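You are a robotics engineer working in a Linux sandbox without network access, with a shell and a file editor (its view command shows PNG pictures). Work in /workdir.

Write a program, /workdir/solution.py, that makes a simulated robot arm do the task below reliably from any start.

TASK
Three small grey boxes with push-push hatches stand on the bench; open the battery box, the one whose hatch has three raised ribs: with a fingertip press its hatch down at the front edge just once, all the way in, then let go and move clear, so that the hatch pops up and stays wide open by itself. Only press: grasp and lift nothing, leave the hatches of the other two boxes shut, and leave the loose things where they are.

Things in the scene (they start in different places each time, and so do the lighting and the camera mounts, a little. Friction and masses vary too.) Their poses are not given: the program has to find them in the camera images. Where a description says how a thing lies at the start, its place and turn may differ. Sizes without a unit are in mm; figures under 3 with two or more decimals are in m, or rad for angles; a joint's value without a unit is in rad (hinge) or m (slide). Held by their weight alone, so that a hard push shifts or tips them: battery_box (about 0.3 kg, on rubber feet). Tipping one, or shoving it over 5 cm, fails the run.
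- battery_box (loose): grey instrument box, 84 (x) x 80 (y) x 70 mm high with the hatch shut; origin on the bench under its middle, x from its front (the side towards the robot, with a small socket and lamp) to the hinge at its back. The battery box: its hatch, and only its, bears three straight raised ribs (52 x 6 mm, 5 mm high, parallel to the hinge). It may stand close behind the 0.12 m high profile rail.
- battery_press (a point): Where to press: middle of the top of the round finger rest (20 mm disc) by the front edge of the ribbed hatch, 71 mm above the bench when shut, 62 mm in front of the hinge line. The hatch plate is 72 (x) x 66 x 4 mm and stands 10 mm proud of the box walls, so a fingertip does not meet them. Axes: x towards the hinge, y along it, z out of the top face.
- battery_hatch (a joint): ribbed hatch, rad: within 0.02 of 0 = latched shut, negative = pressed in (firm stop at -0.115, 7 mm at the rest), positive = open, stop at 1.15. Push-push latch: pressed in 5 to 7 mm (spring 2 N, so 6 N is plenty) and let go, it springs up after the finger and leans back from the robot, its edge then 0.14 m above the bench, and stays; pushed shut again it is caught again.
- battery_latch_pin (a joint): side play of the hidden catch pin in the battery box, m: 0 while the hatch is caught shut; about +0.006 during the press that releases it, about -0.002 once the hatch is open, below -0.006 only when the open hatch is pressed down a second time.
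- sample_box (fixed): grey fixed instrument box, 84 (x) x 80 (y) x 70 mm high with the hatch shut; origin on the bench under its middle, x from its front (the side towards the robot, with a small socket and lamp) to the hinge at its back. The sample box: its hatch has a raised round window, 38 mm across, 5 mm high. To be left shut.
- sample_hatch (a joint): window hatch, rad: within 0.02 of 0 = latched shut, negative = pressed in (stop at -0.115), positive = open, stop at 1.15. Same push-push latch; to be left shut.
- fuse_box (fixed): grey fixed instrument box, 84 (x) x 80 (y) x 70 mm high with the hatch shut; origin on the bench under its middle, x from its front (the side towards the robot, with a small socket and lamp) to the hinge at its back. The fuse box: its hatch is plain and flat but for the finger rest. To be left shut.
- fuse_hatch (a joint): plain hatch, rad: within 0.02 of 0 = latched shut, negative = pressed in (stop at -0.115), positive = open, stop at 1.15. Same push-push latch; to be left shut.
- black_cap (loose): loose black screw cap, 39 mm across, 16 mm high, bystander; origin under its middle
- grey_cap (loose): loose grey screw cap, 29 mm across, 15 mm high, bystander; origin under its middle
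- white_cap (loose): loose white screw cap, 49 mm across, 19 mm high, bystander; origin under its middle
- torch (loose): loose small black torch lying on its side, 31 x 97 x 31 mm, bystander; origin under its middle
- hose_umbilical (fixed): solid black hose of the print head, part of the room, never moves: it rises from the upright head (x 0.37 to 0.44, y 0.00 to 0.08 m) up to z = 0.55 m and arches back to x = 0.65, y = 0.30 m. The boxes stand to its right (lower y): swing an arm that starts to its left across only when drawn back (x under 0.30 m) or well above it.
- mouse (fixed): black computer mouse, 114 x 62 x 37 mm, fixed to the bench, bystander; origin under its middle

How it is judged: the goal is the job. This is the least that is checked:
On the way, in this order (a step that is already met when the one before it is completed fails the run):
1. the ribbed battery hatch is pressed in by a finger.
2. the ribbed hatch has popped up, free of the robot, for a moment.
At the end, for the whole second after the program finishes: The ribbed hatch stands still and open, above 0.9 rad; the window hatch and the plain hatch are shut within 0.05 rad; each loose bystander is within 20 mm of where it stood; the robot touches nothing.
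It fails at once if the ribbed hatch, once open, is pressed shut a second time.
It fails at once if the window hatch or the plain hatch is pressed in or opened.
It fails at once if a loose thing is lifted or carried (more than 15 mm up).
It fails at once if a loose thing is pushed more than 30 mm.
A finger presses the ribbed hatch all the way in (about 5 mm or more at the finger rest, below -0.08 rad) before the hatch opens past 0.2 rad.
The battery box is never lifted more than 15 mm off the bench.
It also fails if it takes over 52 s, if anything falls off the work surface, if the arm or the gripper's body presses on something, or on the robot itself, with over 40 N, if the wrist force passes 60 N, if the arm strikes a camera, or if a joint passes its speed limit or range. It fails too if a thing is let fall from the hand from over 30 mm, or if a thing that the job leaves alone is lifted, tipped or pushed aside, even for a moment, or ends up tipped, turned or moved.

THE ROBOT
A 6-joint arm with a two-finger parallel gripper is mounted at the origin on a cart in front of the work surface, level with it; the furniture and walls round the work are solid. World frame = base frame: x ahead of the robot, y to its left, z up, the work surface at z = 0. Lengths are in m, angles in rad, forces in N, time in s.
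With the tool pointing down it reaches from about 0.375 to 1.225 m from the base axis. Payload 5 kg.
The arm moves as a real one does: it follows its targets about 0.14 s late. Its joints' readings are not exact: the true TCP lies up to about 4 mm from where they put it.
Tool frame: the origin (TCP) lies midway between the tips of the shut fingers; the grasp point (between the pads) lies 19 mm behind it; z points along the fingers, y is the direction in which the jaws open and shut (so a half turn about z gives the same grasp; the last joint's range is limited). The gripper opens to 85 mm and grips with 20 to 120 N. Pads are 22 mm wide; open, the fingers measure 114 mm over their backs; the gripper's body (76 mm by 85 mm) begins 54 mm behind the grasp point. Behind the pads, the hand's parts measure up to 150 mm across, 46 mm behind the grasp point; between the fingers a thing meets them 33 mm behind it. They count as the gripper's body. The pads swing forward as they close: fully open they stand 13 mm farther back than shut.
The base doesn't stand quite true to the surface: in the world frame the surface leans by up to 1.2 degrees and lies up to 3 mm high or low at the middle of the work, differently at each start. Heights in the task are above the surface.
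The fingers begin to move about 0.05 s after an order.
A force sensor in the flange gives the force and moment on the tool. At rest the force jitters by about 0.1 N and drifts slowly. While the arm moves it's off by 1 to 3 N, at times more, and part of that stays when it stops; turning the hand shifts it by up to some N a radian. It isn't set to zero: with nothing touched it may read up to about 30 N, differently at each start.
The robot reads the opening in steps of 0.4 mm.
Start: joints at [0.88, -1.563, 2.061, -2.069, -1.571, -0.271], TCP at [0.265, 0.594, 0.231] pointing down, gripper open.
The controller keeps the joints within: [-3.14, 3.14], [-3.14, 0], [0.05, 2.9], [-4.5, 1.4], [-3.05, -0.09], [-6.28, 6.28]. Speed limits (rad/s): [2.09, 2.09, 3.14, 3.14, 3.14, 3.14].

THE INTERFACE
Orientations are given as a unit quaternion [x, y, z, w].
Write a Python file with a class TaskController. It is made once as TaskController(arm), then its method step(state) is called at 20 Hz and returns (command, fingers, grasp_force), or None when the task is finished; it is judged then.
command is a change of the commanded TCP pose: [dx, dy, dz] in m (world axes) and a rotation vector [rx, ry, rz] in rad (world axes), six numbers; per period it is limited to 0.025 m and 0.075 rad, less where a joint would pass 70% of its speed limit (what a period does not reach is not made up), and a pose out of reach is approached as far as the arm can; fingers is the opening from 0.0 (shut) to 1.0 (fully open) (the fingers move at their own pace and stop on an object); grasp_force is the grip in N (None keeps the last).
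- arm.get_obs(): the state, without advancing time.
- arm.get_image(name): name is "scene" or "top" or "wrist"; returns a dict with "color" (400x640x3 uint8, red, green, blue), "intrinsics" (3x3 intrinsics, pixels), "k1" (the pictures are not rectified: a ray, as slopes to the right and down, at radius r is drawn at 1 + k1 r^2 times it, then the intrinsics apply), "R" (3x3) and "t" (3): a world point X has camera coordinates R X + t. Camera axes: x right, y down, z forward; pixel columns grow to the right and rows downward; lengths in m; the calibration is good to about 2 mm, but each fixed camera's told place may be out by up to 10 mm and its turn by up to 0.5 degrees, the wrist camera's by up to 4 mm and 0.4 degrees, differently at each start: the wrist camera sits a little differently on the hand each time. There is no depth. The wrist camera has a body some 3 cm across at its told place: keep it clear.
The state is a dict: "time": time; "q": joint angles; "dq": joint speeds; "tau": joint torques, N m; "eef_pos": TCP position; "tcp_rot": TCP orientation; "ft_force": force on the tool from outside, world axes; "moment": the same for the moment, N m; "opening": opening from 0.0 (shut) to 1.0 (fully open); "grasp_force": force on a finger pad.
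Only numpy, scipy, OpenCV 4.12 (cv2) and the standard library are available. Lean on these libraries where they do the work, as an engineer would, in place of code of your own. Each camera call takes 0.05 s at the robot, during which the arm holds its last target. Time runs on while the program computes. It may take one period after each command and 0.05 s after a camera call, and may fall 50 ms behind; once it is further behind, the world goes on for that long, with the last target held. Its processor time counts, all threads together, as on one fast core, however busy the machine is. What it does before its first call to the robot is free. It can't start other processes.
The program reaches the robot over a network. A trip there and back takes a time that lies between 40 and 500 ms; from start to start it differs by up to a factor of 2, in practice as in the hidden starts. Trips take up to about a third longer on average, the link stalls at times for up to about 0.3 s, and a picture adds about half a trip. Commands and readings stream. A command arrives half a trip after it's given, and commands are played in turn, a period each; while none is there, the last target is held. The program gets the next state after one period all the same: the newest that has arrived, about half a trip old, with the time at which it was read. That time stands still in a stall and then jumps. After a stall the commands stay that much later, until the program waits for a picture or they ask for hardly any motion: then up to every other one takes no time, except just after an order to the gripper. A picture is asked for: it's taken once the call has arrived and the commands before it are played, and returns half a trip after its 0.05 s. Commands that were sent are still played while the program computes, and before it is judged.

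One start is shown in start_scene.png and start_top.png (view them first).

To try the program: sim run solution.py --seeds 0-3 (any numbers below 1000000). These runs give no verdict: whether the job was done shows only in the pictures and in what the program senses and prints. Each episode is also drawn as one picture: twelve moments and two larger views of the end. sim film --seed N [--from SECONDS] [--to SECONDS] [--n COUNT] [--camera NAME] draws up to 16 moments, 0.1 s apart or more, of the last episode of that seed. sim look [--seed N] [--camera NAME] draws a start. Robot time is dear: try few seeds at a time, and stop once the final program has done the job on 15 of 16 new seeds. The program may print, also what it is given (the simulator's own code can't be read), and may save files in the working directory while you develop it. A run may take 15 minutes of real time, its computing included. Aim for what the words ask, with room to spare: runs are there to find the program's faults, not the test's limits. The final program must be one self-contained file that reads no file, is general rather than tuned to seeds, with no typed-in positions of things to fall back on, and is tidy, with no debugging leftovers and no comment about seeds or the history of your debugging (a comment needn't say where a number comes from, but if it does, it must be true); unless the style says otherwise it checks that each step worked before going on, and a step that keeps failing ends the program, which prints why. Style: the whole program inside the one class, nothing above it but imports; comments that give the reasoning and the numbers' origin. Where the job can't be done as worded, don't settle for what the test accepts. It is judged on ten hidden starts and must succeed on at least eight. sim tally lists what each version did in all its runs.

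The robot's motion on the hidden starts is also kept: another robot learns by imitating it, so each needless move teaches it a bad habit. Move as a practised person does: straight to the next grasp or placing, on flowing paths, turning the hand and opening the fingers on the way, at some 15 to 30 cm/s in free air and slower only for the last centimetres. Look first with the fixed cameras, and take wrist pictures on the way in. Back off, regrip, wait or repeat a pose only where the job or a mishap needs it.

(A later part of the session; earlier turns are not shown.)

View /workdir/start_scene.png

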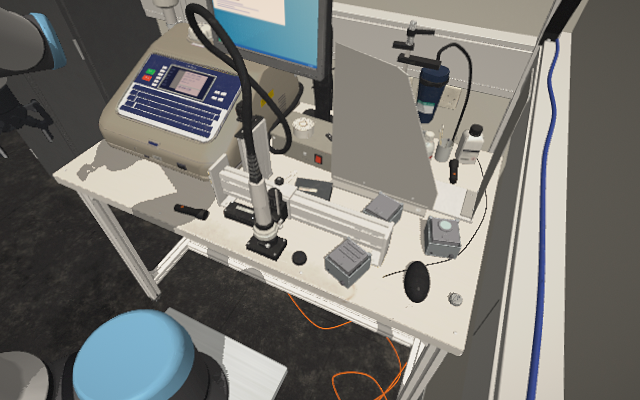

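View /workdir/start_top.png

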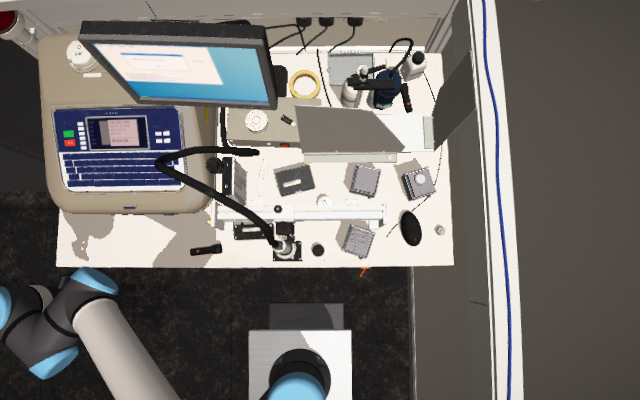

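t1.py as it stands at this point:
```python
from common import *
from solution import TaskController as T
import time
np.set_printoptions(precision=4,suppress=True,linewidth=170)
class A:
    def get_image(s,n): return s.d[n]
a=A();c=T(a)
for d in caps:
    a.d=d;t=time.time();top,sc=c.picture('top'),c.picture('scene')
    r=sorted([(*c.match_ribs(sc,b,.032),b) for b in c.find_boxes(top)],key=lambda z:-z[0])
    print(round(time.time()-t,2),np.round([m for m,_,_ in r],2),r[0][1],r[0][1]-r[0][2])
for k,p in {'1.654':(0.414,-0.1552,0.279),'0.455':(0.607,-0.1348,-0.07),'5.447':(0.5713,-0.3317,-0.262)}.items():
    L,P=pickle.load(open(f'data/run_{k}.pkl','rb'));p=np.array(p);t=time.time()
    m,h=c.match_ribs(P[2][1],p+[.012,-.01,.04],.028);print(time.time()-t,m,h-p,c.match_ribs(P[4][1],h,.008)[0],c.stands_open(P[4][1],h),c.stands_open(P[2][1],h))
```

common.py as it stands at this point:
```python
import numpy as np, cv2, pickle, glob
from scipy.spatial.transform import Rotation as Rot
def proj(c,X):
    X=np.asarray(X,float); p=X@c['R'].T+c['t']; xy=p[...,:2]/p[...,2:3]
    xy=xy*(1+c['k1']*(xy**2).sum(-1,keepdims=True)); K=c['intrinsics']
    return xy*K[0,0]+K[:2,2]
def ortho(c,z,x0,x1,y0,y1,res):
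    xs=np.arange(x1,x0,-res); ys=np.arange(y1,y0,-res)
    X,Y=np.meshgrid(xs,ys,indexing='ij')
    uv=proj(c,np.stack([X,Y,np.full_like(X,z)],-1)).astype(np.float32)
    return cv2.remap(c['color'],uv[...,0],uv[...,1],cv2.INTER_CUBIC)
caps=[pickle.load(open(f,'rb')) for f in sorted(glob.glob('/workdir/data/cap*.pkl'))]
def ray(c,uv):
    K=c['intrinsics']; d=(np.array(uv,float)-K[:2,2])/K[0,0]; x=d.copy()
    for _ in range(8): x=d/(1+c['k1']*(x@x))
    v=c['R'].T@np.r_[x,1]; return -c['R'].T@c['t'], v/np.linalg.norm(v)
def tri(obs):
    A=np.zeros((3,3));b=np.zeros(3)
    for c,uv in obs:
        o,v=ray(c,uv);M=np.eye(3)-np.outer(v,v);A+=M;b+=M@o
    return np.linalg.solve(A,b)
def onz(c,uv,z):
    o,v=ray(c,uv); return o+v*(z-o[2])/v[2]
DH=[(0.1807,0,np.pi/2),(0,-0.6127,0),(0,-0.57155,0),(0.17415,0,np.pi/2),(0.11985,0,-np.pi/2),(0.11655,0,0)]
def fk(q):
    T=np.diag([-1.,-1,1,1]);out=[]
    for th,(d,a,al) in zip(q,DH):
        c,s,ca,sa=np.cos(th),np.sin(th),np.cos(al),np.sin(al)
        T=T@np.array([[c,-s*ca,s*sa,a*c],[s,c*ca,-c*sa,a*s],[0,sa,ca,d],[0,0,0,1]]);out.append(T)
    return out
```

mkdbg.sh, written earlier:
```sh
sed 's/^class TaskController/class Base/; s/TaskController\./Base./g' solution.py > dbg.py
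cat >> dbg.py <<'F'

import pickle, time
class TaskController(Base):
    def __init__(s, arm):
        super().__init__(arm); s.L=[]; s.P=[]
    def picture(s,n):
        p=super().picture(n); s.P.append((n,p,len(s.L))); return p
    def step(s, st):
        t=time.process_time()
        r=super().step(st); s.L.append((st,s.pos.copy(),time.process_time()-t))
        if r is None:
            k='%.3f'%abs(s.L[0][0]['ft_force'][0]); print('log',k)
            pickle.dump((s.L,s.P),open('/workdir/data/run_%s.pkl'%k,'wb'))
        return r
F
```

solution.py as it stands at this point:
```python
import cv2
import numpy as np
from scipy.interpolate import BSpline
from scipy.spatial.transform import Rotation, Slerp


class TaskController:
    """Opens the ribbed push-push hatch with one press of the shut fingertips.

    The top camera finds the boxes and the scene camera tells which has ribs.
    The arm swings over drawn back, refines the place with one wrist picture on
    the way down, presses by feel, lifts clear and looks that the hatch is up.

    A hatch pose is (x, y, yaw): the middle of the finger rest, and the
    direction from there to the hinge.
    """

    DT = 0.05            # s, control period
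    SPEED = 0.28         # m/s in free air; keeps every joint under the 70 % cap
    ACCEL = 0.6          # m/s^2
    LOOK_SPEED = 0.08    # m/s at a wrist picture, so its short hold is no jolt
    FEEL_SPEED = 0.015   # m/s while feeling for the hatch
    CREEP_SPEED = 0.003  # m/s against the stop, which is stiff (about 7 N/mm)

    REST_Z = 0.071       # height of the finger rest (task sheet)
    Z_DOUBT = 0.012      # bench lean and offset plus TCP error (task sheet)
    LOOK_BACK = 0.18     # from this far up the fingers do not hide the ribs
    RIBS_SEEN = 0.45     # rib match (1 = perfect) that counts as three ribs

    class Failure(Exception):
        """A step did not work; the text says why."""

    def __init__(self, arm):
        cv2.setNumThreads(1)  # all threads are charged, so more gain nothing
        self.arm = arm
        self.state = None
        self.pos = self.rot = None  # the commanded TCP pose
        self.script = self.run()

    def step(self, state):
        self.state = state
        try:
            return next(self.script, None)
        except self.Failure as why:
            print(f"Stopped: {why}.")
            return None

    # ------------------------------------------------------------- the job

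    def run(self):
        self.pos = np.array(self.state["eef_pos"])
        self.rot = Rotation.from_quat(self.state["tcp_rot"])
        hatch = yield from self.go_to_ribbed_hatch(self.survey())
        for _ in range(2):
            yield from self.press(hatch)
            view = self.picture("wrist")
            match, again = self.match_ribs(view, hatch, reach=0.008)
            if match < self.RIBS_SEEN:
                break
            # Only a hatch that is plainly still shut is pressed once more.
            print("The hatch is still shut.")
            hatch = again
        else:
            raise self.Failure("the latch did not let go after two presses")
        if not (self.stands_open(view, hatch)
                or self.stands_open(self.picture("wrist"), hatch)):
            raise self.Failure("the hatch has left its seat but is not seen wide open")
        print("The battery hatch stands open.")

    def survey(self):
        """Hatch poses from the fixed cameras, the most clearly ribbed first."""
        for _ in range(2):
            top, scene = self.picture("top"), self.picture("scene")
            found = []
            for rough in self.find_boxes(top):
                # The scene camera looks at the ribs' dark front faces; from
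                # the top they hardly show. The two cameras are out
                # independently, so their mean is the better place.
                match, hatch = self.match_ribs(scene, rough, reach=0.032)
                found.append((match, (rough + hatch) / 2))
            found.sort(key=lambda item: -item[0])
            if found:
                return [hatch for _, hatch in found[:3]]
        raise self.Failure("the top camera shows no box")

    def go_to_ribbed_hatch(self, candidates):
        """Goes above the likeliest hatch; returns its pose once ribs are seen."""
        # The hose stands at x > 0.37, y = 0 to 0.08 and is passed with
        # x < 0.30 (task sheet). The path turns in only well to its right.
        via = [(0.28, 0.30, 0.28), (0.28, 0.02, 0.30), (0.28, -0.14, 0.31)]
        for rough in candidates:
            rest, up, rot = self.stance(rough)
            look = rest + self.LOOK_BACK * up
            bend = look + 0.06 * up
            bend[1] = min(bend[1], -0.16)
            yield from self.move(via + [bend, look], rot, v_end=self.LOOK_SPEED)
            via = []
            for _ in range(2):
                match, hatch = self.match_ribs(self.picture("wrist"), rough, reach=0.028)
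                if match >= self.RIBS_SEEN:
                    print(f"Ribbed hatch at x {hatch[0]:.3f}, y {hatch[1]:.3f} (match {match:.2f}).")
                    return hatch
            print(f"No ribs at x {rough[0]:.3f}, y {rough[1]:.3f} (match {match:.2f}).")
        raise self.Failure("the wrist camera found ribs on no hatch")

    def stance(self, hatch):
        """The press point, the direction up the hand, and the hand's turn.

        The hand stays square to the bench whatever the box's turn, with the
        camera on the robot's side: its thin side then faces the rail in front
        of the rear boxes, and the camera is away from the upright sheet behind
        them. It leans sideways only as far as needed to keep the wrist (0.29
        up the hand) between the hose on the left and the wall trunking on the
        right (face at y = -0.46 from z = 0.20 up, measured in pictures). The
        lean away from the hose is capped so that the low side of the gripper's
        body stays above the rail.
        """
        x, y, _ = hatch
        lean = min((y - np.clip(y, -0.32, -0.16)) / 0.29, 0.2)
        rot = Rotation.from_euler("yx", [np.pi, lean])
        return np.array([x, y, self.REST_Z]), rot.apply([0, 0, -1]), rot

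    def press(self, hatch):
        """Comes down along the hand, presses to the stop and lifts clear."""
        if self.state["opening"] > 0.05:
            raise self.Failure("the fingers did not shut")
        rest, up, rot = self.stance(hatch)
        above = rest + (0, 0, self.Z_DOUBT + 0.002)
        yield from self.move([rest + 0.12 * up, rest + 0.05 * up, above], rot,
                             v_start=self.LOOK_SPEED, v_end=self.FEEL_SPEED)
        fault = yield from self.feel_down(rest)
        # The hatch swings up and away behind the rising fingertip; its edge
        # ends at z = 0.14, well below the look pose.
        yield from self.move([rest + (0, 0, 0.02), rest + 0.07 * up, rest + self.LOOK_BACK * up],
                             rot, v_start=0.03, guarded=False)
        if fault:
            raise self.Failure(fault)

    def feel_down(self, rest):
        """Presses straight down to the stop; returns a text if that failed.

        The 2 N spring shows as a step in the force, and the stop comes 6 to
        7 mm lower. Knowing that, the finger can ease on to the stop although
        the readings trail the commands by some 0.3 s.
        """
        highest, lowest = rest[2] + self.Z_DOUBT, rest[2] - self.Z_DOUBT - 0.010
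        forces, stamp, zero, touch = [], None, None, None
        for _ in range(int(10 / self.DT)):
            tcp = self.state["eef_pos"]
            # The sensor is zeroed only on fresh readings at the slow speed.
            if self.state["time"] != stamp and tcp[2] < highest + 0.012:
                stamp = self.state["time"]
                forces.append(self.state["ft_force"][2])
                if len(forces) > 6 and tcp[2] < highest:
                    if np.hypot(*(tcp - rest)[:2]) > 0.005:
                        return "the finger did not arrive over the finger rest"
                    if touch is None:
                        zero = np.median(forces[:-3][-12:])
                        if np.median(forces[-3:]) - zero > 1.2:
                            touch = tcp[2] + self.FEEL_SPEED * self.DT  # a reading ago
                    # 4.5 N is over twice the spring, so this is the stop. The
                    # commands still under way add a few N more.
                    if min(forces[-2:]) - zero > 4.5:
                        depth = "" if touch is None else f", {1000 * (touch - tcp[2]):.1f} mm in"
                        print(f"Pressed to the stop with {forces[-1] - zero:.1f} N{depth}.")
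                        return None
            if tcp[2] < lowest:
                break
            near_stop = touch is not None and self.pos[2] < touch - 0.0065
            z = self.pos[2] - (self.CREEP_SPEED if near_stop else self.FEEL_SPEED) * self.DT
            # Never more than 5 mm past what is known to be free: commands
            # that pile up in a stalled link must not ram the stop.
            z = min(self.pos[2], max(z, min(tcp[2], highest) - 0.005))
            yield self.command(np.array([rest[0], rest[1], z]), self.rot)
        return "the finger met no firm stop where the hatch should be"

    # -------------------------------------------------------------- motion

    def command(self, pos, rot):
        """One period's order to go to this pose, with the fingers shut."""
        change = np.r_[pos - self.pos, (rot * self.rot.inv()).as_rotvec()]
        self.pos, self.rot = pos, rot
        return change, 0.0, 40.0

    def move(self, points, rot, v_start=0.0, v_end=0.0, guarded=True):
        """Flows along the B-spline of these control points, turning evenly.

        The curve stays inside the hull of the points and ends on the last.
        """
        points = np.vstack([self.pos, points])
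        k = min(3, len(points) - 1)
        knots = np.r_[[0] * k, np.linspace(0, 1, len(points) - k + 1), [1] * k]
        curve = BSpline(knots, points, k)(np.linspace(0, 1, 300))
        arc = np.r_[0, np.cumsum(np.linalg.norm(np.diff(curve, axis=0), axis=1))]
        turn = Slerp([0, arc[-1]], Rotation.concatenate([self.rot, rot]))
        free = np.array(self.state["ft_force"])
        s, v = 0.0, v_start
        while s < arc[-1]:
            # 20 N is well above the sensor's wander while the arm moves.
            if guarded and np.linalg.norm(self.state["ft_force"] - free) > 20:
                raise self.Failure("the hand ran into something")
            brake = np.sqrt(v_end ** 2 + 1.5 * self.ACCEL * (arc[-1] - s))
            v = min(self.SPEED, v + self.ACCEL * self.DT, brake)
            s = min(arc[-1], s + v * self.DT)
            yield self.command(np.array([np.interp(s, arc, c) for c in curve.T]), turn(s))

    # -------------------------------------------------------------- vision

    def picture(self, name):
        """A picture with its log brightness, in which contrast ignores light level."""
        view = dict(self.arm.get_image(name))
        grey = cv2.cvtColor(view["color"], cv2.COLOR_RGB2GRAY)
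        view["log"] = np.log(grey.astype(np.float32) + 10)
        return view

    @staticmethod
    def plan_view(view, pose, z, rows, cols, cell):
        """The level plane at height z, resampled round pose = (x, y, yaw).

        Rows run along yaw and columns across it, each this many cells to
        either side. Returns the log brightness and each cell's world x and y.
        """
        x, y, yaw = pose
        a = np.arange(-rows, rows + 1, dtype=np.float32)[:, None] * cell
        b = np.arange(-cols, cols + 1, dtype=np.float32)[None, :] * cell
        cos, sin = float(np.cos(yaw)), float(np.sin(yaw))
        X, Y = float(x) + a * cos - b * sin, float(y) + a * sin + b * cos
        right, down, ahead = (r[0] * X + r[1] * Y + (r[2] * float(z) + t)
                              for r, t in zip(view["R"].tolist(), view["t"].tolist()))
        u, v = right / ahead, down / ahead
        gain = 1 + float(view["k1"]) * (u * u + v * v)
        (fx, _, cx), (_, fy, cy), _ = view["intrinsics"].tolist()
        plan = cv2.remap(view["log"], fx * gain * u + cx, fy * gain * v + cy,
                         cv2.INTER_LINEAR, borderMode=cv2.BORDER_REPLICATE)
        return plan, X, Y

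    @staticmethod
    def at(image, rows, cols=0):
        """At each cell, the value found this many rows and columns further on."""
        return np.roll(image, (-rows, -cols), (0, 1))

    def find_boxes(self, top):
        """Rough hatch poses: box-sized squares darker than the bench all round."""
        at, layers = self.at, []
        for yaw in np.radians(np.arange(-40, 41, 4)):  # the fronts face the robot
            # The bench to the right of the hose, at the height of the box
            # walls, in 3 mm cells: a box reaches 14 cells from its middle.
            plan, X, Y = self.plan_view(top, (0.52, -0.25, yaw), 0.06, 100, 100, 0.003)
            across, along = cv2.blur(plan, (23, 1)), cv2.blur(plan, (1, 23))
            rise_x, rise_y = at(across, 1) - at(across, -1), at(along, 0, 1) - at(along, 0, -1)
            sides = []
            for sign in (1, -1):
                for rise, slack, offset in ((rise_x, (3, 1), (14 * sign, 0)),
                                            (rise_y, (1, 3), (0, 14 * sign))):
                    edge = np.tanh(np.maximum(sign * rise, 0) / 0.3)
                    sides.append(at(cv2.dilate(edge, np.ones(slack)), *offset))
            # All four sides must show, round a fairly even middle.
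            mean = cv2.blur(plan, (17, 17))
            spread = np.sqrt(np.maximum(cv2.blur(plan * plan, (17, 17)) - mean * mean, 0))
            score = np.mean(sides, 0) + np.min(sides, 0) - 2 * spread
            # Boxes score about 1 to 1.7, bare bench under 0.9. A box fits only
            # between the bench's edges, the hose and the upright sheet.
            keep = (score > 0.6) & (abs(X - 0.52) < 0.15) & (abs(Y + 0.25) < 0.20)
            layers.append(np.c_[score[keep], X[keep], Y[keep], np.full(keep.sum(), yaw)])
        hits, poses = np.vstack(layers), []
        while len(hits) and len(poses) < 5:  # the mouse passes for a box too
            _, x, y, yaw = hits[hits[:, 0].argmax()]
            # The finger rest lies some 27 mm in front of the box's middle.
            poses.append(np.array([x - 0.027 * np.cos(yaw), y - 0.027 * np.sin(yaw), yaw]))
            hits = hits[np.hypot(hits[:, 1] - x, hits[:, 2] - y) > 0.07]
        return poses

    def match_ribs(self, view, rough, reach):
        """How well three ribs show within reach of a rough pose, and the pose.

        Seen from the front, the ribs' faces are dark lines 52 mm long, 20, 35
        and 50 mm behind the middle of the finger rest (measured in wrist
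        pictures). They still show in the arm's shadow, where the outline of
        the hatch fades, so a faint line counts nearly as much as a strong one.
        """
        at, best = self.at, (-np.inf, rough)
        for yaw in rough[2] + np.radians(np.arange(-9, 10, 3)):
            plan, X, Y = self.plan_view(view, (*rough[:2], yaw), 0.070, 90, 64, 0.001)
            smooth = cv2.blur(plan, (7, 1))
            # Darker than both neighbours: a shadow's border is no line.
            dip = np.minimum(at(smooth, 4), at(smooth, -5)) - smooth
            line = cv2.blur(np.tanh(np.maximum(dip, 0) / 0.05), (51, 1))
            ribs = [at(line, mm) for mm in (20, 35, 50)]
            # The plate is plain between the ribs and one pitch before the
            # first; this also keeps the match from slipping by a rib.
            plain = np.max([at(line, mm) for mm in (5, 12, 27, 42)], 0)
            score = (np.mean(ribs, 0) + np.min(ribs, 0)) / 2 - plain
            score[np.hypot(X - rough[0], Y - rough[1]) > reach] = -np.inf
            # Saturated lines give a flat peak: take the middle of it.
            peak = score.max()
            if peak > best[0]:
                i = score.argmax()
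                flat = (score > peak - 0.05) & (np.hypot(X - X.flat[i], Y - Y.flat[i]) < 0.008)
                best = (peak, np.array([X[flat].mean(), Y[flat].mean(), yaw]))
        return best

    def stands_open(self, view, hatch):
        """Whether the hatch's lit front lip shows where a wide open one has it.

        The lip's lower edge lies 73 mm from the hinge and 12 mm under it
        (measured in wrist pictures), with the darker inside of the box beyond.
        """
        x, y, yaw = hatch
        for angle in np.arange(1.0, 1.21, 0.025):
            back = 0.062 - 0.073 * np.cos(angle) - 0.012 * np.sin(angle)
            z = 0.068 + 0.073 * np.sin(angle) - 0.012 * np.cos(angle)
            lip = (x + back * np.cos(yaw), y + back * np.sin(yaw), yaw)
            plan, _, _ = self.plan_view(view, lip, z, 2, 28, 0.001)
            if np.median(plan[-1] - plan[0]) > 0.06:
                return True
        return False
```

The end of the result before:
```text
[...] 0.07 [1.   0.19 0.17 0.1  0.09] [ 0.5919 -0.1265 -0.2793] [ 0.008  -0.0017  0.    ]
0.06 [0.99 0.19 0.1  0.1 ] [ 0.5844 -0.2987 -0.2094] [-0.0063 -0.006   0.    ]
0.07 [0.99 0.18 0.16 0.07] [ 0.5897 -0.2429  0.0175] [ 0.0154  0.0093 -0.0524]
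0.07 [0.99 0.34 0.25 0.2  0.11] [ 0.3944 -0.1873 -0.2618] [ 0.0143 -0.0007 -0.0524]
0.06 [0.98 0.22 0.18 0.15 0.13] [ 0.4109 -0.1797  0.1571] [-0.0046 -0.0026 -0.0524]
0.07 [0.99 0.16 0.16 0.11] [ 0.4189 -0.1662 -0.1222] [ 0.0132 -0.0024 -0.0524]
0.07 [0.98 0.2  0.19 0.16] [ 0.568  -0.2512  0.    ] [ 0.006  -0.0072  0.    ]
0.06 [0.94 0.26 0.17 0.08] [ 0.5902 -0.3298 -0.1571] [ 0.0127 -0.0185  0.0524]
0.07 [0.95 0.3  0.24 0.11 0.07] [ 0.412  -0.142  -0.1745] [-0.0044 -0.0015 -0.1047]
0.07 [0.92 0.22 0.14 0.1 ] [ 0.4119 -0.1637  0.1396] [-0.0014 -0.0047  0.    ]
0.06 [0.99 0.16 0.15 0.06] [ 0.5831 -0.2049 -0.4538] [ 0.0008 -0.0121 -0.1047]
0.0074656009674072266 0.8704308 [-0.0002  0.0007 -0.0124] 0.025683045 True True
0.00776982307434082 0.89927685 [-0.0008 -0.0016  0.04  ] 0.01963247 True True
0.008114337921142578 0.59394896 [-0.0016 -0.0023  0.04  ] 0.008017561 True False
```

```bash
cd /workdir; python3 - <<'E'
s=open('solution.py').read()
s=s.replace('''        at, best = self.at, (-np.inf, rough)
''','''        at, layers = self.at, []
''')
a=s.index('            score[np.hypot(X - rough[0]');b=s.index('    def stands_open')
s=s[:a]+'''            near = np.hypot(X - rough[0], Y - rough[1]) < reach
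            layers.append(np.c_[score[near], X[near], Y[near], np.full(near.sum(), yaw)])
        # Saturated lines give a flat peak: take the middle of it.
        tried = np.vstack(layers)
        peak, x, y, _ = tried[tried[:, 0].argmax()]
        flat = (tried[:, 0] > peak - 0.05) & (np.hypot(tried[:, 1] - x, tried[:, 2] - y) < 0.008)
        return peak, tried[flat, 1:].mean(0)

'''+s[b:]
s=s.replace('''lip, z, 2, 28, 0.001)
            if np.median(plan[-1] - plan[0]) > 0.06:''','''lip, z, 8, 28, 0.001)
            # Every row of the lip outshines every row just in front of it.
            if np.median(plan[10:].min(0) - plan[3:7].max(0)) > 0.03:''')
s=s.replace("smooth = cv2.blur(plan, (7, 1))","smooth = cv2.blur(plan, (11, 1))").replace("/ 0.05), (51","/ 0.04), (51")
open('solution.py','w').write(s)
E
python3 t1.py
cat > t2.py <<'E'
# kinematic dry run: clearances and joint speeds for extreme targets
from common import *
from solution import TaskController as T
from scipy.optimize import least_squares
np.set_printoptions(precision=3,suppress=True,linewidth=170)
Rz=Rot.from_euler('z',np.pi/2).as_matrix()
st=caps[0]['st'];R0=fk(st['q'])[-1][:3,:3].T@Rot.from_quat(st['tcp_rot']).as_matrix()
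def ik(p,r,q0):
    f=lambda q:(lambda M:np.r_[M[:3,3]+0.173*M[:3,2]-p,(Rot.from_matrix(M[:3,:3]@R0)*r.inv()).as_rotvec()])(fk(q)[-1])
    return least_squares(f,q0).x
OB={'head':((.37,0,0),(.44,.08,.55)),'trunk':((-1,-.6,.19),(1,-.458,.36)),'sheet':((.69,-.33,0),(.72,0,.45)),'rail':((.47,-.26,0),(.525,.25,.122))}
for tgt in [(0.57,-0.09),(0.61,-0.12),(0.565,-0.22),(0.61,-0.37),(0.365,-0.08),(0.43,-0.18),(0.37,-0.42),(0.45,-0.41)]:
    c=T(None);c.state=dict(st,opening=0);c.pos=st['eef_pos'];c.rot=Rot.from_quat(st['tcp_rot']);h=np.r_[tgt,0]
    c.picture=lambda n:None;c.match_ribs=lambda *a,**k:(1,h)
    def fd(rest):
        for z in np.arange(c.pos[2],0.062,-.002): yield c.command(np.r_[rest[:2],z],c.rot)
    c.feel_down=fd
    def g():
        yield from c.go_to_ribbed_hatch([h]); yield from c.press(h)
    q=st['q'];qs=[q];cl={k:9 for k in OB};xm=0
    for _ in g():
        q=ik(c.pos,c.rot,q);qs.append(q);F=fk(q);W=lambda P:c.pos+c.rot.apply(P)
        if -0.03<c.pos[1]<0.3: xm=max(xm,c.pos[0])
        S=[(np.linspace(F[3][:3,3]-0.03*F[3][:3,2],F[4][:3,3],8),.05),(W(np.linspace((0,0,-.32),(0,0,-.16),6)),.05),(np.linspace(F[2][:3,3]-.04*F[2][:3,2],F[3][:3,3],6),.055),
           (W([(x,y,z) for x in(-.02,.02) for y in(-.066,0,.066) for z in(-.06,-.1)]),0),(W([(x,y,-.073) for x in(-.042,.042) for y in(-.042,.042)]),0),(W([(.073,.004,-.142)]),.025)]
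        for k,(lo,hi) in OB.items():
            for P,r in S: cl[k]=min(cl[k],np.linalg.norm(P-np.clip(P,lo,hi),axis=1).min()-r)
    print(tgt,{k:round(float(v),3) for k,v in cl.items()},(abs(np.diff(qs,axis=0)).max(0)/.05/[2.09,2.09,3.14,3.14,3.14,3.14]),'q3',np.max(qs,0)[2].round(2),'xm',round(xm,3))
E
python3 t2.py | grep -v Ribbed
```

```text
0.1 [0.97 0.14 0.13 0.12] [ 0.3909 -0.4081  0.4355] [-0.0055 -0.0079  0.0167]
0.1 [0.98 0.36 0.29 0.24 0.09] [ 0.5935 -0.127  -0.0902] [-0.0099  0.0056 -0.0204]
0.09 [0.99 0.28 0.16 0.15] [ 0.4125 -0.1487  0.2544] [ 0.0166 -0.016  -0.0249]
0.09 [0.99 0.18 0.15 0.09] [ 0.5656 -0.3272 -0.2506] [ 0.0018  0.0057 -0.0411]
0.11 [0.99 0.24 0.15 0.14] [ 0.5986 -0.1691 -0.0271] [ 0.0154 -0.005   0.0427]
0.1 [1.   0.2  0.17 0.11 0.11] [ 0.5916 -0.1269 -0.28  ] [ 0.0077 -0.0021 -0.0007]
0.09 [0.99 0.2  0.14 0.12] [ 0.5844 -0.2979 -0.2056] [-0.0063 -0.0052  0.0038]
0.09 [0.99 0.2  0.15 0.07] [ 0.5894 -0.2424 -0.0072] [ 0.0151  0.0099 -0.077 ]
0.11 [1.   0.35 0.29 0.21 0.14] [ 0.3941 -0.1895 -0.2118] [ 0.014  -0.003  -0.0023]
0.11 [0.99 0.22 0.21 0.2  0.14] [ 0.411  -0.1803  0.1598] [-0.0046 -0.0032 -0.0496]
0.09 [0.99 0.19 0.17 0.13] [ 0.4187 -0.1664 -0.1248] [ 0.0129 -0.0026 -0.055 ]
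0.11 [0.99 0.23 0.19 0.16] [ 0.5679 -0.2507 -0.0029] [ 0.0059 -0.0067 -0.0029]
0.11 [0.93 0.28 0.18 0.07] [ 0.5904 -0.3294 -0.1826] [ 0.0129 -0.0181  0.0269]
0.12 [0.96 0.32 0.26 0.12 0.06] [ 0.4128 -0.1384 -0.2079] [-0.0036  0.0021 -0.138 ]
0.11 [0.93 0.25 0.15 0.12] [ 0.412  -0.1625  0.1146] [-0.0013 -0.0036 -0.025 ]
0.07 [0.99 0.17 0.17 0.07] [ 0.5821 -0.2067 -0.4003] [-0.0002 -0.0138 -0.0512]
0.008720159530639648 0.8302100300788879 [-0.0001  0.0002 -0.0089] 0.08229619264602661 True False
0.007731437683105469 0.9073465466499329 [-0.0008 -0.0013  0.0335] 0.016769375652074814 True False
0.00869607925415039 0.6208564639091492 [-0.0018 -0.0028  0.04  ] 0.05141178518533707 True False
(0.57, -0.09) {'head': 0.019, 'trunk': 0.136, 'sheet': 0.07, 'rail': 0.005} [0.616 0.364 0.115 0.202 0.04  0.591] q3 2.44 xm 0.284
(0.61, -0.12) {'head': 0.027, 'trunk': 0.12, 'sheet': 0.03, 'rail': 0.044} [0.589 0.357 0.111 0.191 0.026 0.566] q3 2.43 xm 0.284
(0.565, -0.22) {'head': 0.025, 'trunk': 0.088, 'sheet': 0.075, 'rail': 0.014} [0.535 0.33  0.103 0.197 0.    0.532] q3 2.42 xm 0.284
(0.61, -0.37) {'head': 0.017, 'trunk': 0.005, 'sheet': 0.03, 'rail': 0.071} [0.477 0.292 0.107 0.175 0.029 0.479] q3 2.41 xm 0.284
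(0.365, -0.08) {'head': 0.027, 'trunk': 0.207, 'sheet': 0.275, 'rail': 0.063} [0.619 0.364 0.134 0.247 0.046 0.627] q3 2.64 xm 0.281
(0.43, -0.18) {'head': 0.031, 'trunk': 0.155, 'sheet': 0.21, 'rail': 0.014} [0.535 0.336 0.112 0.242 0.    0.556] q3 2.53 xm 0.282
(0.37, -0.42) {'head': 0.016, 'trunk': 0.008, 'sheet': 0.27, 'rail': 0.103} [0.425 0.31  0.083 0.253 0.062 0.472] q3 2.52 xm 0.281
(0.45, -0.41) {'head': 0.015, 'trunk': 0.014, 'sheet': 0.19, 'rail': 0.059} [0.434 0.261 0.085 0.22  0.055 0.469] q3 2.42 xm 0.282
```

```bash
cd /workdir; python3 - <<'E'
s=open('t2.py').read()
s=s.replace("cl={k:9 for k in OB}","cl={k:(9,) for k in OB}").replace("for P,r in S: cl[k]=min(cl[k],np.linalg.norm(P-np.clip(P,lo,hi),axis=1).min()-r)","for n,(P,r) in zip(('w2','w3','w1','knuckle','body','cam'),S): cl[k]=min(cl[k],(round(float(np.linalg.norm(P-np.clip(P,lo,hi),axis=1).min()-r),3),n,c.pos.round(2).tolist()))").replace("{k:round(float(v),3) for k,v in cl.items()}","{k:v for k,v in cl.items() if v[0]<.03}")
open('t2.py','w').write(s)
E
python3 t2.py | grep -v Ribbed
```

```text
(0.57, -0.09) {'head': (0.019, 'w2', [0.57, -0.09, 0.06]), 'rail': (0.005, 'body', [0.57, -0.09, 0.06])} [0.616 0.364 0.115 0.202 0.04  0.591] q3 2.44 xm 0.284
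(0.61, -0.12) {'head': (0.027, 'knuckle', [0.28, -0.03, 0.3])} [0.589 0.357 0.111 0.191 0.026 0.566] q3 2.43 xm 0.284
(0.565, -0.22) {'head': (0.025, 'knuckle', [0.28, 0.05, 0.3]), 'rail': (0.014, 'body', [0.56, -0.22, 0.06])} [0.535 0.33  0.103 0.197 0.    0.532] q3 2.42 xm 0.284
(0.61, -0.37) {'head': (0.017, 'knuckle', [0.29, -0.04, 0.3]), 'trunk': (0.005, 'w1', [0.61, -0.37, 0.06])} [0.477 0.292 0.107 0.175 0.029 0.479] q3 2.41 xm 0.284
(0.365, -0.08) {'head': (0.027, 'knuckle', [0.36, -0.08, 0.06])} [0.619 0.364 0.134 0.247 0.046 0.627] q3 2.64 xm 0.281
(0.43, -0.18) {'rail': (0.014, 'body', [0.43, -0.18, 0.06])} [0.535 0.336 0.112 0.242 0.    0.556] q3 2.53 xm 0.282
(0.37, -0.42) {'head': (0.016, 'w3', [0.28, -0.07, 0.3]), 'trunk': (0.008, 'knuckle', [0.37, -0.41, 0.11])} [0.425 0.31  0.083 0.253 0.062 0.472] q3 2.52 xm 0.281
(0.45, -0.41) {'head': (0.015, 'w3', [0.29, -0.07, 0.3]), 'trunk': (0.014, 'knuckle', [0.45, -0.4, 0.11])} [0.434 0.261 0.085 0.22  0.055 0.469] q3 2.42 xm 0.282
```

```bash
cd /workdir; python3 - <<'E'
s=open('solution.py').read()
s=s.replace("[(0.28, 0.30, 0.28), (0.28, 0.02, 0.30), (0.28, -0.14, 0.31)]","[(0.272, 0.30, 0.28), (0.272, 0.02, 0.30), (0.272, -0.15, 0.31)]")
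s=s.replace('''        lean = min((y - np.clip(y, -0.32, -0.16)) / 0.29, 0.2)
''','''        # The further out the arm, the further its forearm's end sticks out right.
        right = np.interp(x, (0.40, 0.60), (-0.31, -0.28))
        lean = min((y - np.clip(y, right, -0.16)) / 0.29, 0.2)
''')
open('solution.py','w').write(s)
E
python3 t2.py | grep -v Ribbed; rm data/run_*.bak 2>/dev/null; mkdir -p data/old; mv data/run_* data/old; sh mkdbg.sh; sim run dbg.py --seeds 0-0;  sim run dbg.py --seeds 4-8
cat > v12.py <<'E'
from common import *
from solution import TaskController as T
import os
c=T(None);ims=[]
for f in sorted(glob.glob('data/run_*.pkl'),key=os.path.getmtime)[-8:]:
    L,P=pickle.load(open(f,'rb'));W=[p for n,p,i in P if n=='wrist']
    z=np.array([s['eef_pos'] for s,_,_ in L]);F=np.array([s['ft_force'] for s,_,_ in L]);i=z[:,2].argmin()
    m,h=c.match_ribs(W[0],np.r_[z[i,:2],0],.02)
    m,h=max([c.match_ribs(W[0],np.r_[z[i,:2],w],.01) for w in(-.4,-.2,0,.2,.4)],key=lambda a:a[0]);m,h=c.match_ribs(W[0],h,.01)
    print(f,len(W),'zmin %.4f'%z[i,2],'match %.2f after %.2f'%(m,c.match_ribs(W[-1],h,.008)[0]),(F[i-30:i+5,2]-np.median(F[i-30:i-20,2])).round(1).tolist())
    r=[]
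    for p in (W[0],W[-1]):
        g=T.plan_view(p,h,.07,200,120,.0005)[0][130:][::-1,::-1]
        im=cv2.cvtColor(np.uint8(np.clip((g-np.median(g[140:200,90:150]))*150+130,0,255)),cv2.COLOR_GRAY2BGR);cv2.circle(im,(120,200),2,(0,0,255));r.append(im)
    ims.append(np.vstack(r))
cv2.imwrite('a.png',np.hstack(ims))
E
python3 v12.py
```

View /workdir/a.png

```text
(0.57, -0.09) {'head': (0.019, 'w2', [0.57, -0.09, 0.06]), 'rail': (0.005, 'body', [0.57, -0.09, 0.06])} [0.642 0.37  0.117 0.202 0.04  0.606] q3 2.44 xm 0.276
(0.61, -0.12) {} [0.613 0.363 0.113 0.191 0.026 0.58 ] q3 2.44 xm 0.276
(0.565, -0.22) {'rail': (0.014, 'body', [0.56, -0.22, 0.06])} [0.555 0.336 0.105 0.197 0.    0.543] q3 2.42 xm 0.275
(0.61, -0.37) {'head': (0.007, 'w2', [0.45, -0.22, 0.3])} [0.45  0.294 0.096 0.182 0.052 0.465] q3 2.42 xm 0.276
(0.365, -0.08) {'head': (0.027, 'knuckle', [0.36, -0.08, 0.06])} [0.645 0.369 0.134 0.247 0.046 0.642] q3 2.64 xm 0.273
(0.43, -0.18) {'rail': (0.014, 'body', [0.43, -0.18, 0.06])} [0.555 0.344 0.112 0.242 0.    0.567] q3 2.53 xm 0.274
(0.37, -0.42) {'head': (0.021, 'w3', [0.28, -0.07, 0.3]), 'trunk': (0.011, 'knuckle', [0.37, -0.41, 0.1])} [0.43  0.322 0.082 0.257 0.068 0.478] q3 2.53 xm 0.273
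(0.45, -0.41) {'head': (0.018, 'w3', [0.28, -0.08, 0.3]), 'trunk': (0.019, 'knuckle', [0.45, -0.4, 0.1])} [0.431 0.273 0.084 0.226 0.065 0.471] q3 2.43 xm 0.274
seed 0: ran (9.88 s)
  peaks (forces smoothed over 0.04 s; joint_speed as a share of its limit): {'wrist_N': 11.43, 'joint_speed': 0.48}
  printed:
    Ribbed hatch at x 0.402, y -0.410 (match 0.84).
    Pressed to the stop with 8.1 N, 6.4 mm in.
    Stopped: the hatch has left its seat but is not seen wide open.
    log 6.057
seed 0 drawn, picture: /workdir/pics/film_22_0.png
1 run
seed 4: ran (9.6 s)
  peaks (forces smoothed over 0.04 s; joint_speed as a share of its limit): {'wrist_N': 11.04, 'joint_speed': 0.55}
  printed:
    Ribbed hatch at x 0.603, y -0.174 (match 0.91).
    Pressed to the stop with 8.0 N, 6.7 mm in.
    The battery hatch stands open.
    log 13.668
seed 5: ran (13.59 s)
  peaks (forces smoothed over 0.04 s; joint_speed as a share of its limit): {'wrist_N': 6.15, 'joint_speed': 0.6}
  printed:
    Ribbed hatch at x 0.592, y -0.121 (match 0.66).
    Pressed to the stop with 5.9 N, 21.0 mm in.
    The battery hatch stands open.
    log 2.543
seed 6: ran (9.72 s)
  peaks (forces smoothed over 0.04 s; joint_speed as a share of its limit): {'wrist_N': 11.18, 'joint_speed': 0.55}
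  printed:
    Ribbed hatch at x 0.583, y -0.247 (match 0.89).
    Pressed to the stop with 8.2 N, 6.3 mm in.
    The battery hatch stands open.
    log 5.901
seed 7: ran (10.21 s)
  peaks (forces smoothed over 0.04 s; joint_speed as a share of its limit): {'wrist_N': 9.53, 'joint_speed': 0.53}
  printed:
    Ribbed hatch at x 0.598, y -0.305 (match 0.84).
    Pressed to the stop with 6.1 N, 6.5 mm in.
    The battery hatch stands open.
    log 3.227
seed 8: ran (9.29 s, 0.05 s of it while the program computed)
  peaks (forces smoothed over 0.04 s; joint_speed as a share of its limit): {'wrist_N': 12.4, 'joint_speed': 0.56}
  printed:
    Ribbed hatch at x 0.388, y -0.185 (match 0.84).
    Pressed to the stop with 8.4 N, 6.8 mm in.
    The battery hatch stands open.
    log 0.281
seed 4 drawn, picture: /workdir/pics/film_27_4.png
seed 5 drawn, picture: /workdir/pics/film_27_5.png
seed 6 drawn, picture: /workdir/pics/film_27_6.png
seed 7 drawn, picture: /workdir/pics/film_27_7.png
seed 8 drawn, picture: /workdir/pics/film_27_8.png
5 run
data/run_6.057.pkl 3 zmin 0.0646 match 0.79 after 0.13 [-0.3, -0.2, -0.1, 0.1, 0.1, 0.5, -0.1, 0.1, -0.5, 0.2, -0.0, -0.4, 0.1, -0.1, -0.4, 0.2, 1.3, 1.2, 2.5, 1.9, 2.0, 1.6, 1.6, 2.2, 2.4, 4.0, 6.5, 8.1, 9.3, 10.7, 10.5, 6.2, -0.1, -0.0, -0.6]
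data/run_13.668.pkl 2 zmin 0.0661 match 0.91 after 0.21 [-1.0, 0.4, 0.1, 0.3, 0.1, 0.4, -0.1, -0.1, -0.3, -0.1, -0.6, 0.3, 0.6, 0.6, 0.3, 0.7, -0.1, 1.2, 1.9, 2.0, 2.3, 1.9, 2.2, 2.0, 2.1, 2.1, 3.2, 5.7, 8.1, 9.5, 10.6, 8.0, 0.2, 0.4, -0.4]
data/run_3.227.pkl 2 zmin 0.0615 match 0.89 after 0.15 [-0.4, -0.1, 0.1, 0.0, -0.2, -0.0, 0.2, -0.1, 0.3, 0.4, -0.2, -0.6, -0.3, -0.4, -0.5, -0.3, 1.0, 1.4, 1.8, 1.8, 1.9, 1.8, 2.0, 1.4, 1.3, 1.8, 4.3, 5.9, 7.1, 7.9, 8.8, 3.7, 0.1, -1.4, -0.9]
data/run_5.901.pkl 2 zmin 0.0648 match 0.91 after 0.17 [-0.5, -0.3, -0.4, -0.2, -0.2, 0.3, 0.5, 0.2, 0.3, 0.8, 0.6, 0.2, -0.0, -0.1, -0.4, -0.3, -0.3, -0.7, 1.2, 1.4, 3.1, 2.1, 2.3, 2.4, 2.2, 2.4, 2.2, 5.7, 8.3, 9.8, 10.9, 7.7, 0.7, 0.4, -1.8]
data/run_2.543.pkl 2 zmin 0.0616 match 0.72 after 0.10 [0.4, 0.3, 0.1, 0.0, -0.0, -0.1, 0.2, -0.4, -0.2, -0.1, -0.3, -0.7, -0.5, -0.6, -0.7, -0.1, -0.2, -0.3, -0.5, -0.3, -0.6, -0.6, -0.4, -0.4, -0.1, 0.7, 1.4, 1.8, 2.8, 3.9, 4.0, 2.0, -1.9, -2.7, -3.7]
data/run_0.281.pkl 2 zmin 0.0654 match 0.87 after 0.10 [-0.8, 0.4, 0.1, -0.3, -0.3, 0.6, -0.1, -0.2, 0.2, 0.1, 0.3, 0.8, 0.2, 0.1, -0.0, 0.5, 0.2, 1.7, 1.7, 2.4, 2.0, 2.6, 2.6, 1.9, 1.9, 2.6, 5.8, 8.5, 10.4, 11.5, 10.8, 1.6, -0.1, -0.3, -1.9]
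```

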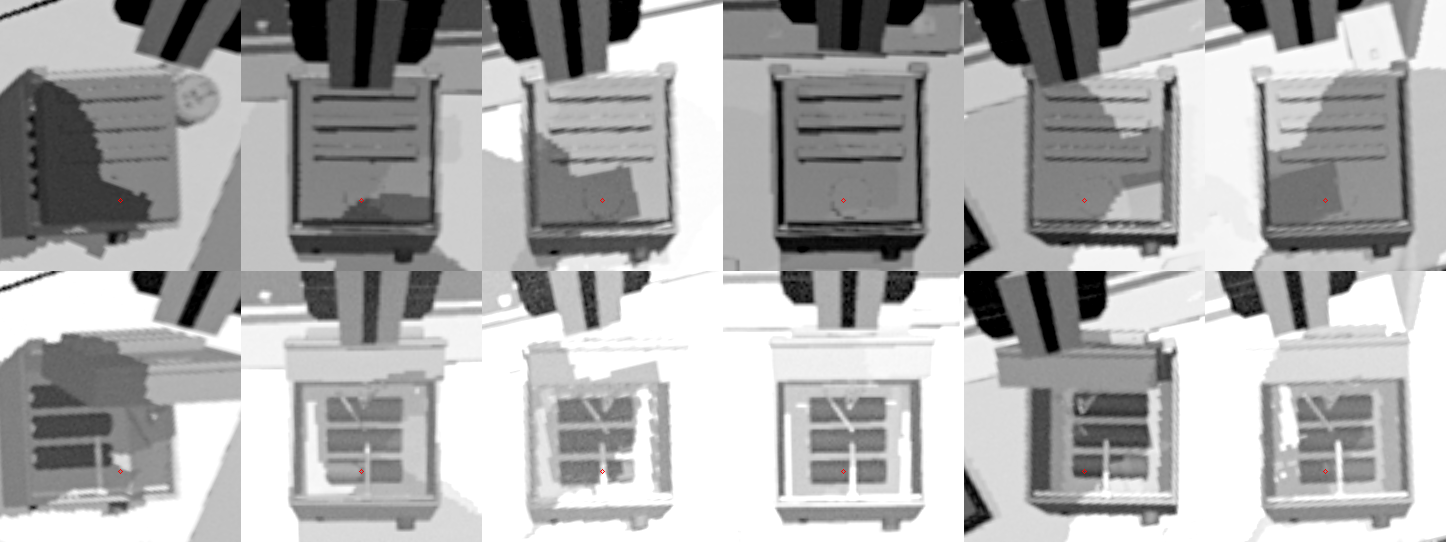

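```bash
cd /workdir; cat > v13.py <<'E'
from common import *
for f in sorted(glob.glob('data/run_*.pkl')):
    L,P=pickle.load(open(f,'rb'));z=np.array([s['eef_pos'][2] for s,_,_ in L]);F=np.array([s['ft_force'][2] for s,_,_ in L]);i=z.argmin();j=np.argmax(z<.1)
    print(f,' '.join('%.0f:%.1f'%(a*1e3,b-F[j+8]) for a,b in zip(z[j:i][:45],F[j:i])))
E
python3 v13.py
```

```text
data/run_0.281.pkl 95:-0.9 90:-2.4 88:-1.2 86:-1.4 85:-0.1 84:-0.4 83:-0.9 82:-0.8 81:0.0 81:-0.6 80:-0.8 79:-0.4 78:-0.5 78:-0.3 77:0.2 76:-0.4 75:-0.4 75:-0.6 74:-0.1 73:-0.4 72:1.2 72:1.1 71:1.8 70:1.4 69:2.0 69:2.0 68:1.3 67:1.3 66:2.0 66:5.3 66:7.9 66:9.8 65:10.9
data/run_13.668.pkl 99:-0.8 94:-0.5 90:-0.9 87:0.5 86:0.1 85:0.3 84:0.2 83:0.5 82:0.0 81:-0.1 81:-0.2 80:-0.0 79:-0.5 78:0.4 78:0.6 77:0.7 76:0.4 75:0.7 75:-0.1 74:1.2 73:1.9 72:2.0 72:2.3 71:1.9 70:2.3 69:2.1 69:2.1 68:2.1 67:3.2 67:5.8 66:8.2 66:9.5
data/run_2.543.pkl 99:-2.7 94:-1.8 90:-2.0 87:-1.7 86:-1.0 85:-0.8 84:-0.5 83:-0.4 82:0.0 81:-0.4 81:-0.8 80:-0.2 79:-0.8 78:-0.9 78:-0.7 77:-0.8 76:-0.9 76:-1.2 76:-0.7 76:-0.6 75:-0.8 75:-0.7 75:-0.7 75:-0.5 75:-0.7 75:-0.5 75:-0.5 74:-0.9 74:-0.8 74:-0.7 74:-0.8 74:-0.9 74:-0.8 73:-0.7 73:-1.0 73:-0.5 73:-0.8 73:-0.8 73:-0.8 73:-1.3 72:-0.7 72:-0.9 72:-0.7 72:-0.8 72:-1.0
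data/run_3.227.pkl 97:-0.3 92:-0.9 89:-0.1 87:-0.0 85:-0.5 84:-0.1 83:-0.3 83:0.5 82:0.0 81:0.1 80:0.4 80:0.7 79:0.5 78:0.3 77:0.5 77:0.8 76:0.4 75:0.8 74:1.0 74:0.3 73:-0.1 72:0.2 71:0.1 71:0.0 70:0.2 69:1.5 68:1.9 68:2.3 67:2.3 66:2.4 65:2.3 65:2.6 64:1.9 63:1.9 62:2.4 62:4.8 62:6.4 62:7.6 62:8.4
data/run_5.901.pkl 97:-0.6 92:-0.7 89:-0.7 87:-0.7 85:-0.6 84:-0.7 83:-0.5 83:-0.5 82:0.0 81:0.2 80:-0.0 80:-0.0 79:0.5 78:0.3 77:-0.1 77:-0.3 76:-0.4 75:-0.7 74:-0.5 74:-0.6 73:-0.9 72:0.9 71:1.1 71:2.8 70:1.9 69:2.0 68:2.2 68:2.0 67:2.1 66:1.9 65:5.5 65:8.0 65:9.5
data/run_6.057.pkl 97:-0.8 92:0.0 89:-0.2 87:-0.3 86:-0.4 84:-0.4 83:-0.3 83:-0.2 82:0.0 81:-0.0 80:0.4 80:-0.2 79:0.0 78:-0.6 77:0.1 77:-0.1 76:-0.5 75:0.0 74:-0.2 74:-0.5 73:0.1 72:1.2 71:1.1 71:2.4 70:1.8 69:1.9 68:1.5 68:1.5 67:2.1 66:2.3 66:3.9 65:6.4 65:8.0 65:9.2 65:10.6
```

```bash
cd /workdir; python3 - <<'E'
s=open('solution.py').read()
def rep(a,b):
    global s
    assert a in s,a
    s=s.replace(a,b)
rep("    LOOK_BACK = 0.18     # from this far up the fingers do not hide the ribs\n","    LOOK_Z = 0.25        # from this height the fingers do not hide the ribs\n")
rep('''
    class Failure''','''
    # Pointing down, square to the bench, with the camera on the robot's side:
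    # the hand's thin side then faces the rail in front of the rear boxes, and
    # the camera is away from the upright sheet behind them.
    UPRIGHT = Rotation.from_euler("y", np.pi)

    class Failure''')
rep('''            rest, up, rot = self.stance(rough)
            look = rest + self.LOOK_BACK * up
            bend = look + 0.06 * up
            bend[1] = min(bend[1], -0.16)
            yield from self.move(via + [bend, look], rot, v_end=self.LOOK_SPEED)
''','''            look = self.look_point(rough)
            yield from self.move(via + [look + (0, 0, 0.06), look], self.UPRIGHT,
                                 v_end=self.LOOK_SPEED)
''')
a=s.index('    def stance');b=s.index('    def press')
s=s[:a]+'''    def look_point(self, hatch):
        """Above the hatch, as far as the upright hand can go sideways.

        The hose is on the left. On the right is the wall trunking, its face at
        y = -0.46 from z = 0.20 to about 0.35 (measured in pictures).
        """
        return np.array([hatch[0], np.clip(hatch[1], -0.35, -0.16), self.LOOK_Z])

    def press_turn(self, hatch):
        """The hand's turn for the press: leaned sideways only as far as needed.

        The wrist, 0.29 up the hand, has to stay between hose and trunking; the
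        further out the arm, the further the forearm's end sticks out to the
        right. The lean away from the hose is capped so that the low side of
        the gripper's body stays above the rail.
        """
        x, y, _ = hatch
        right = np.interp(x, (0.40, 0.60), (-0.31, -0.28))
        lean = min((y - np.clip(y, right, -0.16)) / 0.29, 0.2)
        return Rotation.from_euler("x", lean) * self.UPRIGHT

'''+s[b:]
a=s.index('        rest, up, rot = self.stance(hatch)');b=s.index('        if fault:')
s=s[:a]+'''        rest = np.array([hatch[0], hatch[1], self.REST_Z])
        look, rot = self.look_point(hatch), self.press_turn(hatch)
        high, low = look - (0, 0, 0.08), rest + rot.apply([0, 0, -0.05])
        yield from self.move([high, low, rest + (0, 0, self.Z_DOUBT + 0.002)], rot,
                             v_start=self.LOOK_SPEED, v_end=self.FEEL_SPEED)
        fault = yield from self.feel_down(rest)
        # Back the same way. The hatch swings up and away behind the rising
        # fingertip; its edge ends at z = 0.14, well below the look point.
        yield from self.move([rest + (0, 0, 0.01), low, high, look], self.UPRIGHT,
                             v_start=0.03, guarded=False)
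'''+s[b:]
rep('"""Comes down along the hand, presses','"""Comes down, presses')
rep("# The sensor is zeroed only on fresh readings at the slow speed.","# Only fresh readings at the slow speed count: braking shifts them.")
rep("tcp[2] < highest + 0.012:","tcp[2] < highest + 0.003:")
rep('''            score = (np.mean(ribs, 0) + np.min(ribs, 0)) / 2 - plain
''','''            cover = np.mean(ribs, 0)
            score = (cover + np.min(ribs, 0)) / 2 - plain
''')
a=s.index('            layers.append(np.c_[score[near]');b=s.index('    def stands_open')
s=s[:a]+'''            layers.append(np.c_[score[near], cover[near], X[near], Y[near], np.full(near.sum(), yaw)])
        tried = np.vstack(layers)
        match, _, x, y, _ = tried[tried[:, 0].argmax()]
        # Shadows between the ribs would pull the match sideways, so it is
        # centred on the lines alone, on the middle of their flat peak.
        tried = tried[np.hypot(tried[:, 2] - x, tried[:, 3] - y) < 0.010]
        return match, tried[tried[:, 1] > tried[:, 1].max() - 0.04, 2:].mean(0)

'''+s[b:]
rep('''            # Every row of the lip outshines every row just in front of it.
            if np.median(plan[10:].min(0) - plan[3:7].max(0)) > 0.03:''','''            # Every row of the lip outshines every row just in front of it,
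            # over a third of its width at least: the rest may lie in shadow.
            if np.percentile(plan[10:].min(0) - plan[3:7].max(0), 67) > 0.03:''')
open('solution.py','w').write(s)
E
python3 t1.py; python3 t2.py | grep -v Ribbed; python3 v12.py | cut -c1-70
```

View /workdir/a.png

```text
0.13 [0.97 0.14 0.13 0.12] [ 0.391  -0.4067  0.4159] [-0.0054 -0.0064 -0.003 ]
0.1 [0.98 0.36 0.29 0.24 0.09] [ 0.5932 -0.128  -0.0749] [-0.0102  0.0045 -0.0051]
0.07 [0.99 0.28 0.16 0.15] [ 0.4123 -0.149   0.2548] [ 0.0165 -0.0163 -0.0245]
0.07 [0.99 0.18 0.15 0.09] [ 0.5661 -0.3264 -0.254 ] [ 0.0023  0.0065 -0.0446]
0.08 [0.99 0.24 0.15 0.14] [ 0.5986 -0.1694 -0.0267] [ 0.0154 -0.0052  0.0431]
0.12 [1.   0.2  0.17 0.11 0.11] [ 0.5919 -0.126  -0.2829] [ 0.0079 -0.0012 -0.0037]
0.1 [0.99 0.2  0.14 0.12] [ 0.5843 -0.2983 -0.2026] [-0.0063 -0.0057  0.0068]
0.11 [0.99 0.2  0.15 0.07] [ 0.5894 -0.2418 -0.0083] [ 0.0151  0.0104 -0.0781]
0.12 [1.   0.35 0.29 0.21 0.14] [ 0.3937 -0.1901 -0.2115] [ 0.0135 -0.0036 -0.0021]
0.11 [0.99 0.22 0.21 0.2  0.14] [ 0.411  -0.18    0.1618] [-0.0045 -0.0029 -0.0477]
0.1 [0.99 0.19 0.17 0.13] [ 0.4186 -0.1665 -0.1222] [ 0.0129 -0.0027 -0.0524]
0.1 [0.99 0.23 0.19 0.16] [ 0.5679 -0.2511 -0.0018] [ 0.0059 -0.0071 -0.0018]
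0.1 [0.93 0.28 0.18 0.07] [ 0.5907 -0.3282 -0.1917] [ 0.0132 -0.0169  0.0178]
0.12 [0.96 0.32 0.26 0.12 0.06] [ 0.4125 -0.1409 -0.1524] [-0.0039 -0.0004 -0.0826]
0.11 [0.93 0.25 0.15 0.12] [ 0.4121 -0.1632  0.1162] [-0.0012 -0.0042 -0.0234]
0.11 [0.99 0.17 0.17 0.07] [ 0.582  -0.2071 -0.3979] [-0.0003 -0.0143 -0.0488]
(0.57, -0.09) {'head': (0.016, 'w2', [0.57, -0.1, 0.09]), 'rail': (0.005, 'body', [0.57, -0.09, 0.06])} [0.555 0.348 0.105 0.158 0.083 0.546] q3 2.42 xm 0.276
(0.61, -0.12) {'head': (0.024, 'w2', [0.47, -0.15, 0.31])} [0.555 0.347 0.105 0.159 0.062 0.541] q3 2.42 xm 0.276
(0.565, -0.22) {'rail': (0.014, 'body', [0.56, -0.22, 0.06])} [0.555 0.336 0.105 0.197 0.    0.543] q3 2.42 xm 0.275
(0.61, -0.37) {'trunk': (0.025, 'w1', [0.61, -0.36, 0.1])} [0.555 0.314 0.133 0.326 0.127 0.527] q3 2.42 xm 0.276
(0.365, -0.08) {'head': (0.027, 'knuckle', [0.36, -0.08, 0.06])} [0.555 0.352 0.109 0.191 0.066 0.58 ] q3 2.64 xm 0.273
(0.43, -0.18) {'rail': (0.014, 'body', [0.43, -0.18, 0.06])} [0.555 0.344 0.112 0.242 0.    0.567] q3 2.53 xm 0.274
(0.37, -0.42) {'trunk': (0.01, 'knuckle', [0.37, -0.4, 0.11])} [0.555 0.313 0.15  0.45  0.09  0.549] q3 2.53 xm 0.273
(0.45, -0.41) {'trunk': (0.018, 'knuckle', [0.45, -0.4, 0.1])} [0.555 0.295 0.142 0.411 0.113 0.543] q3 2.42 xm 0.274
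data/run_6.057.pkl 3 zmin 0.0646 match 0.74 after 0.17 [-0.3, -0.2, -0
data/run_13.668.pkl 2 zmin 0.0661 match 0.91 after 0.24 [-1.0, 0.4, 0.
data/run_3.227.pkl 2 zmin 0.0615 match 0.75 after 0.14 [-0.4, -0.1, 0.
data/run_5.901.pkl 2 zmin 0.0648 match 0.90 after 0.16 [-0.5, -0.3, -0
data/run_2.543.pkl 2 zmin 0.0616 match 0.65 after 0.10 [0.4, 0.3, 0.1,
data/run_0.281.pkl 2 zmin 0.0654 match 0.80 after 0.10 [-0.8, 0.4, 0.1
Traceback (most recent call last):
  File "/workdir/t1.py", line 13, in <module>
    L,P=pickle.load(open(f'data/run_{k}.pkl','rb'));p=np.array(p);t=time.time()
                    ~~~~^^^^^^^^^^^^^^^^^^^^^^^^^^
FileNotFoundError: [Errno 2] No such file or directory: 'data/run_1.654.pkl'
```

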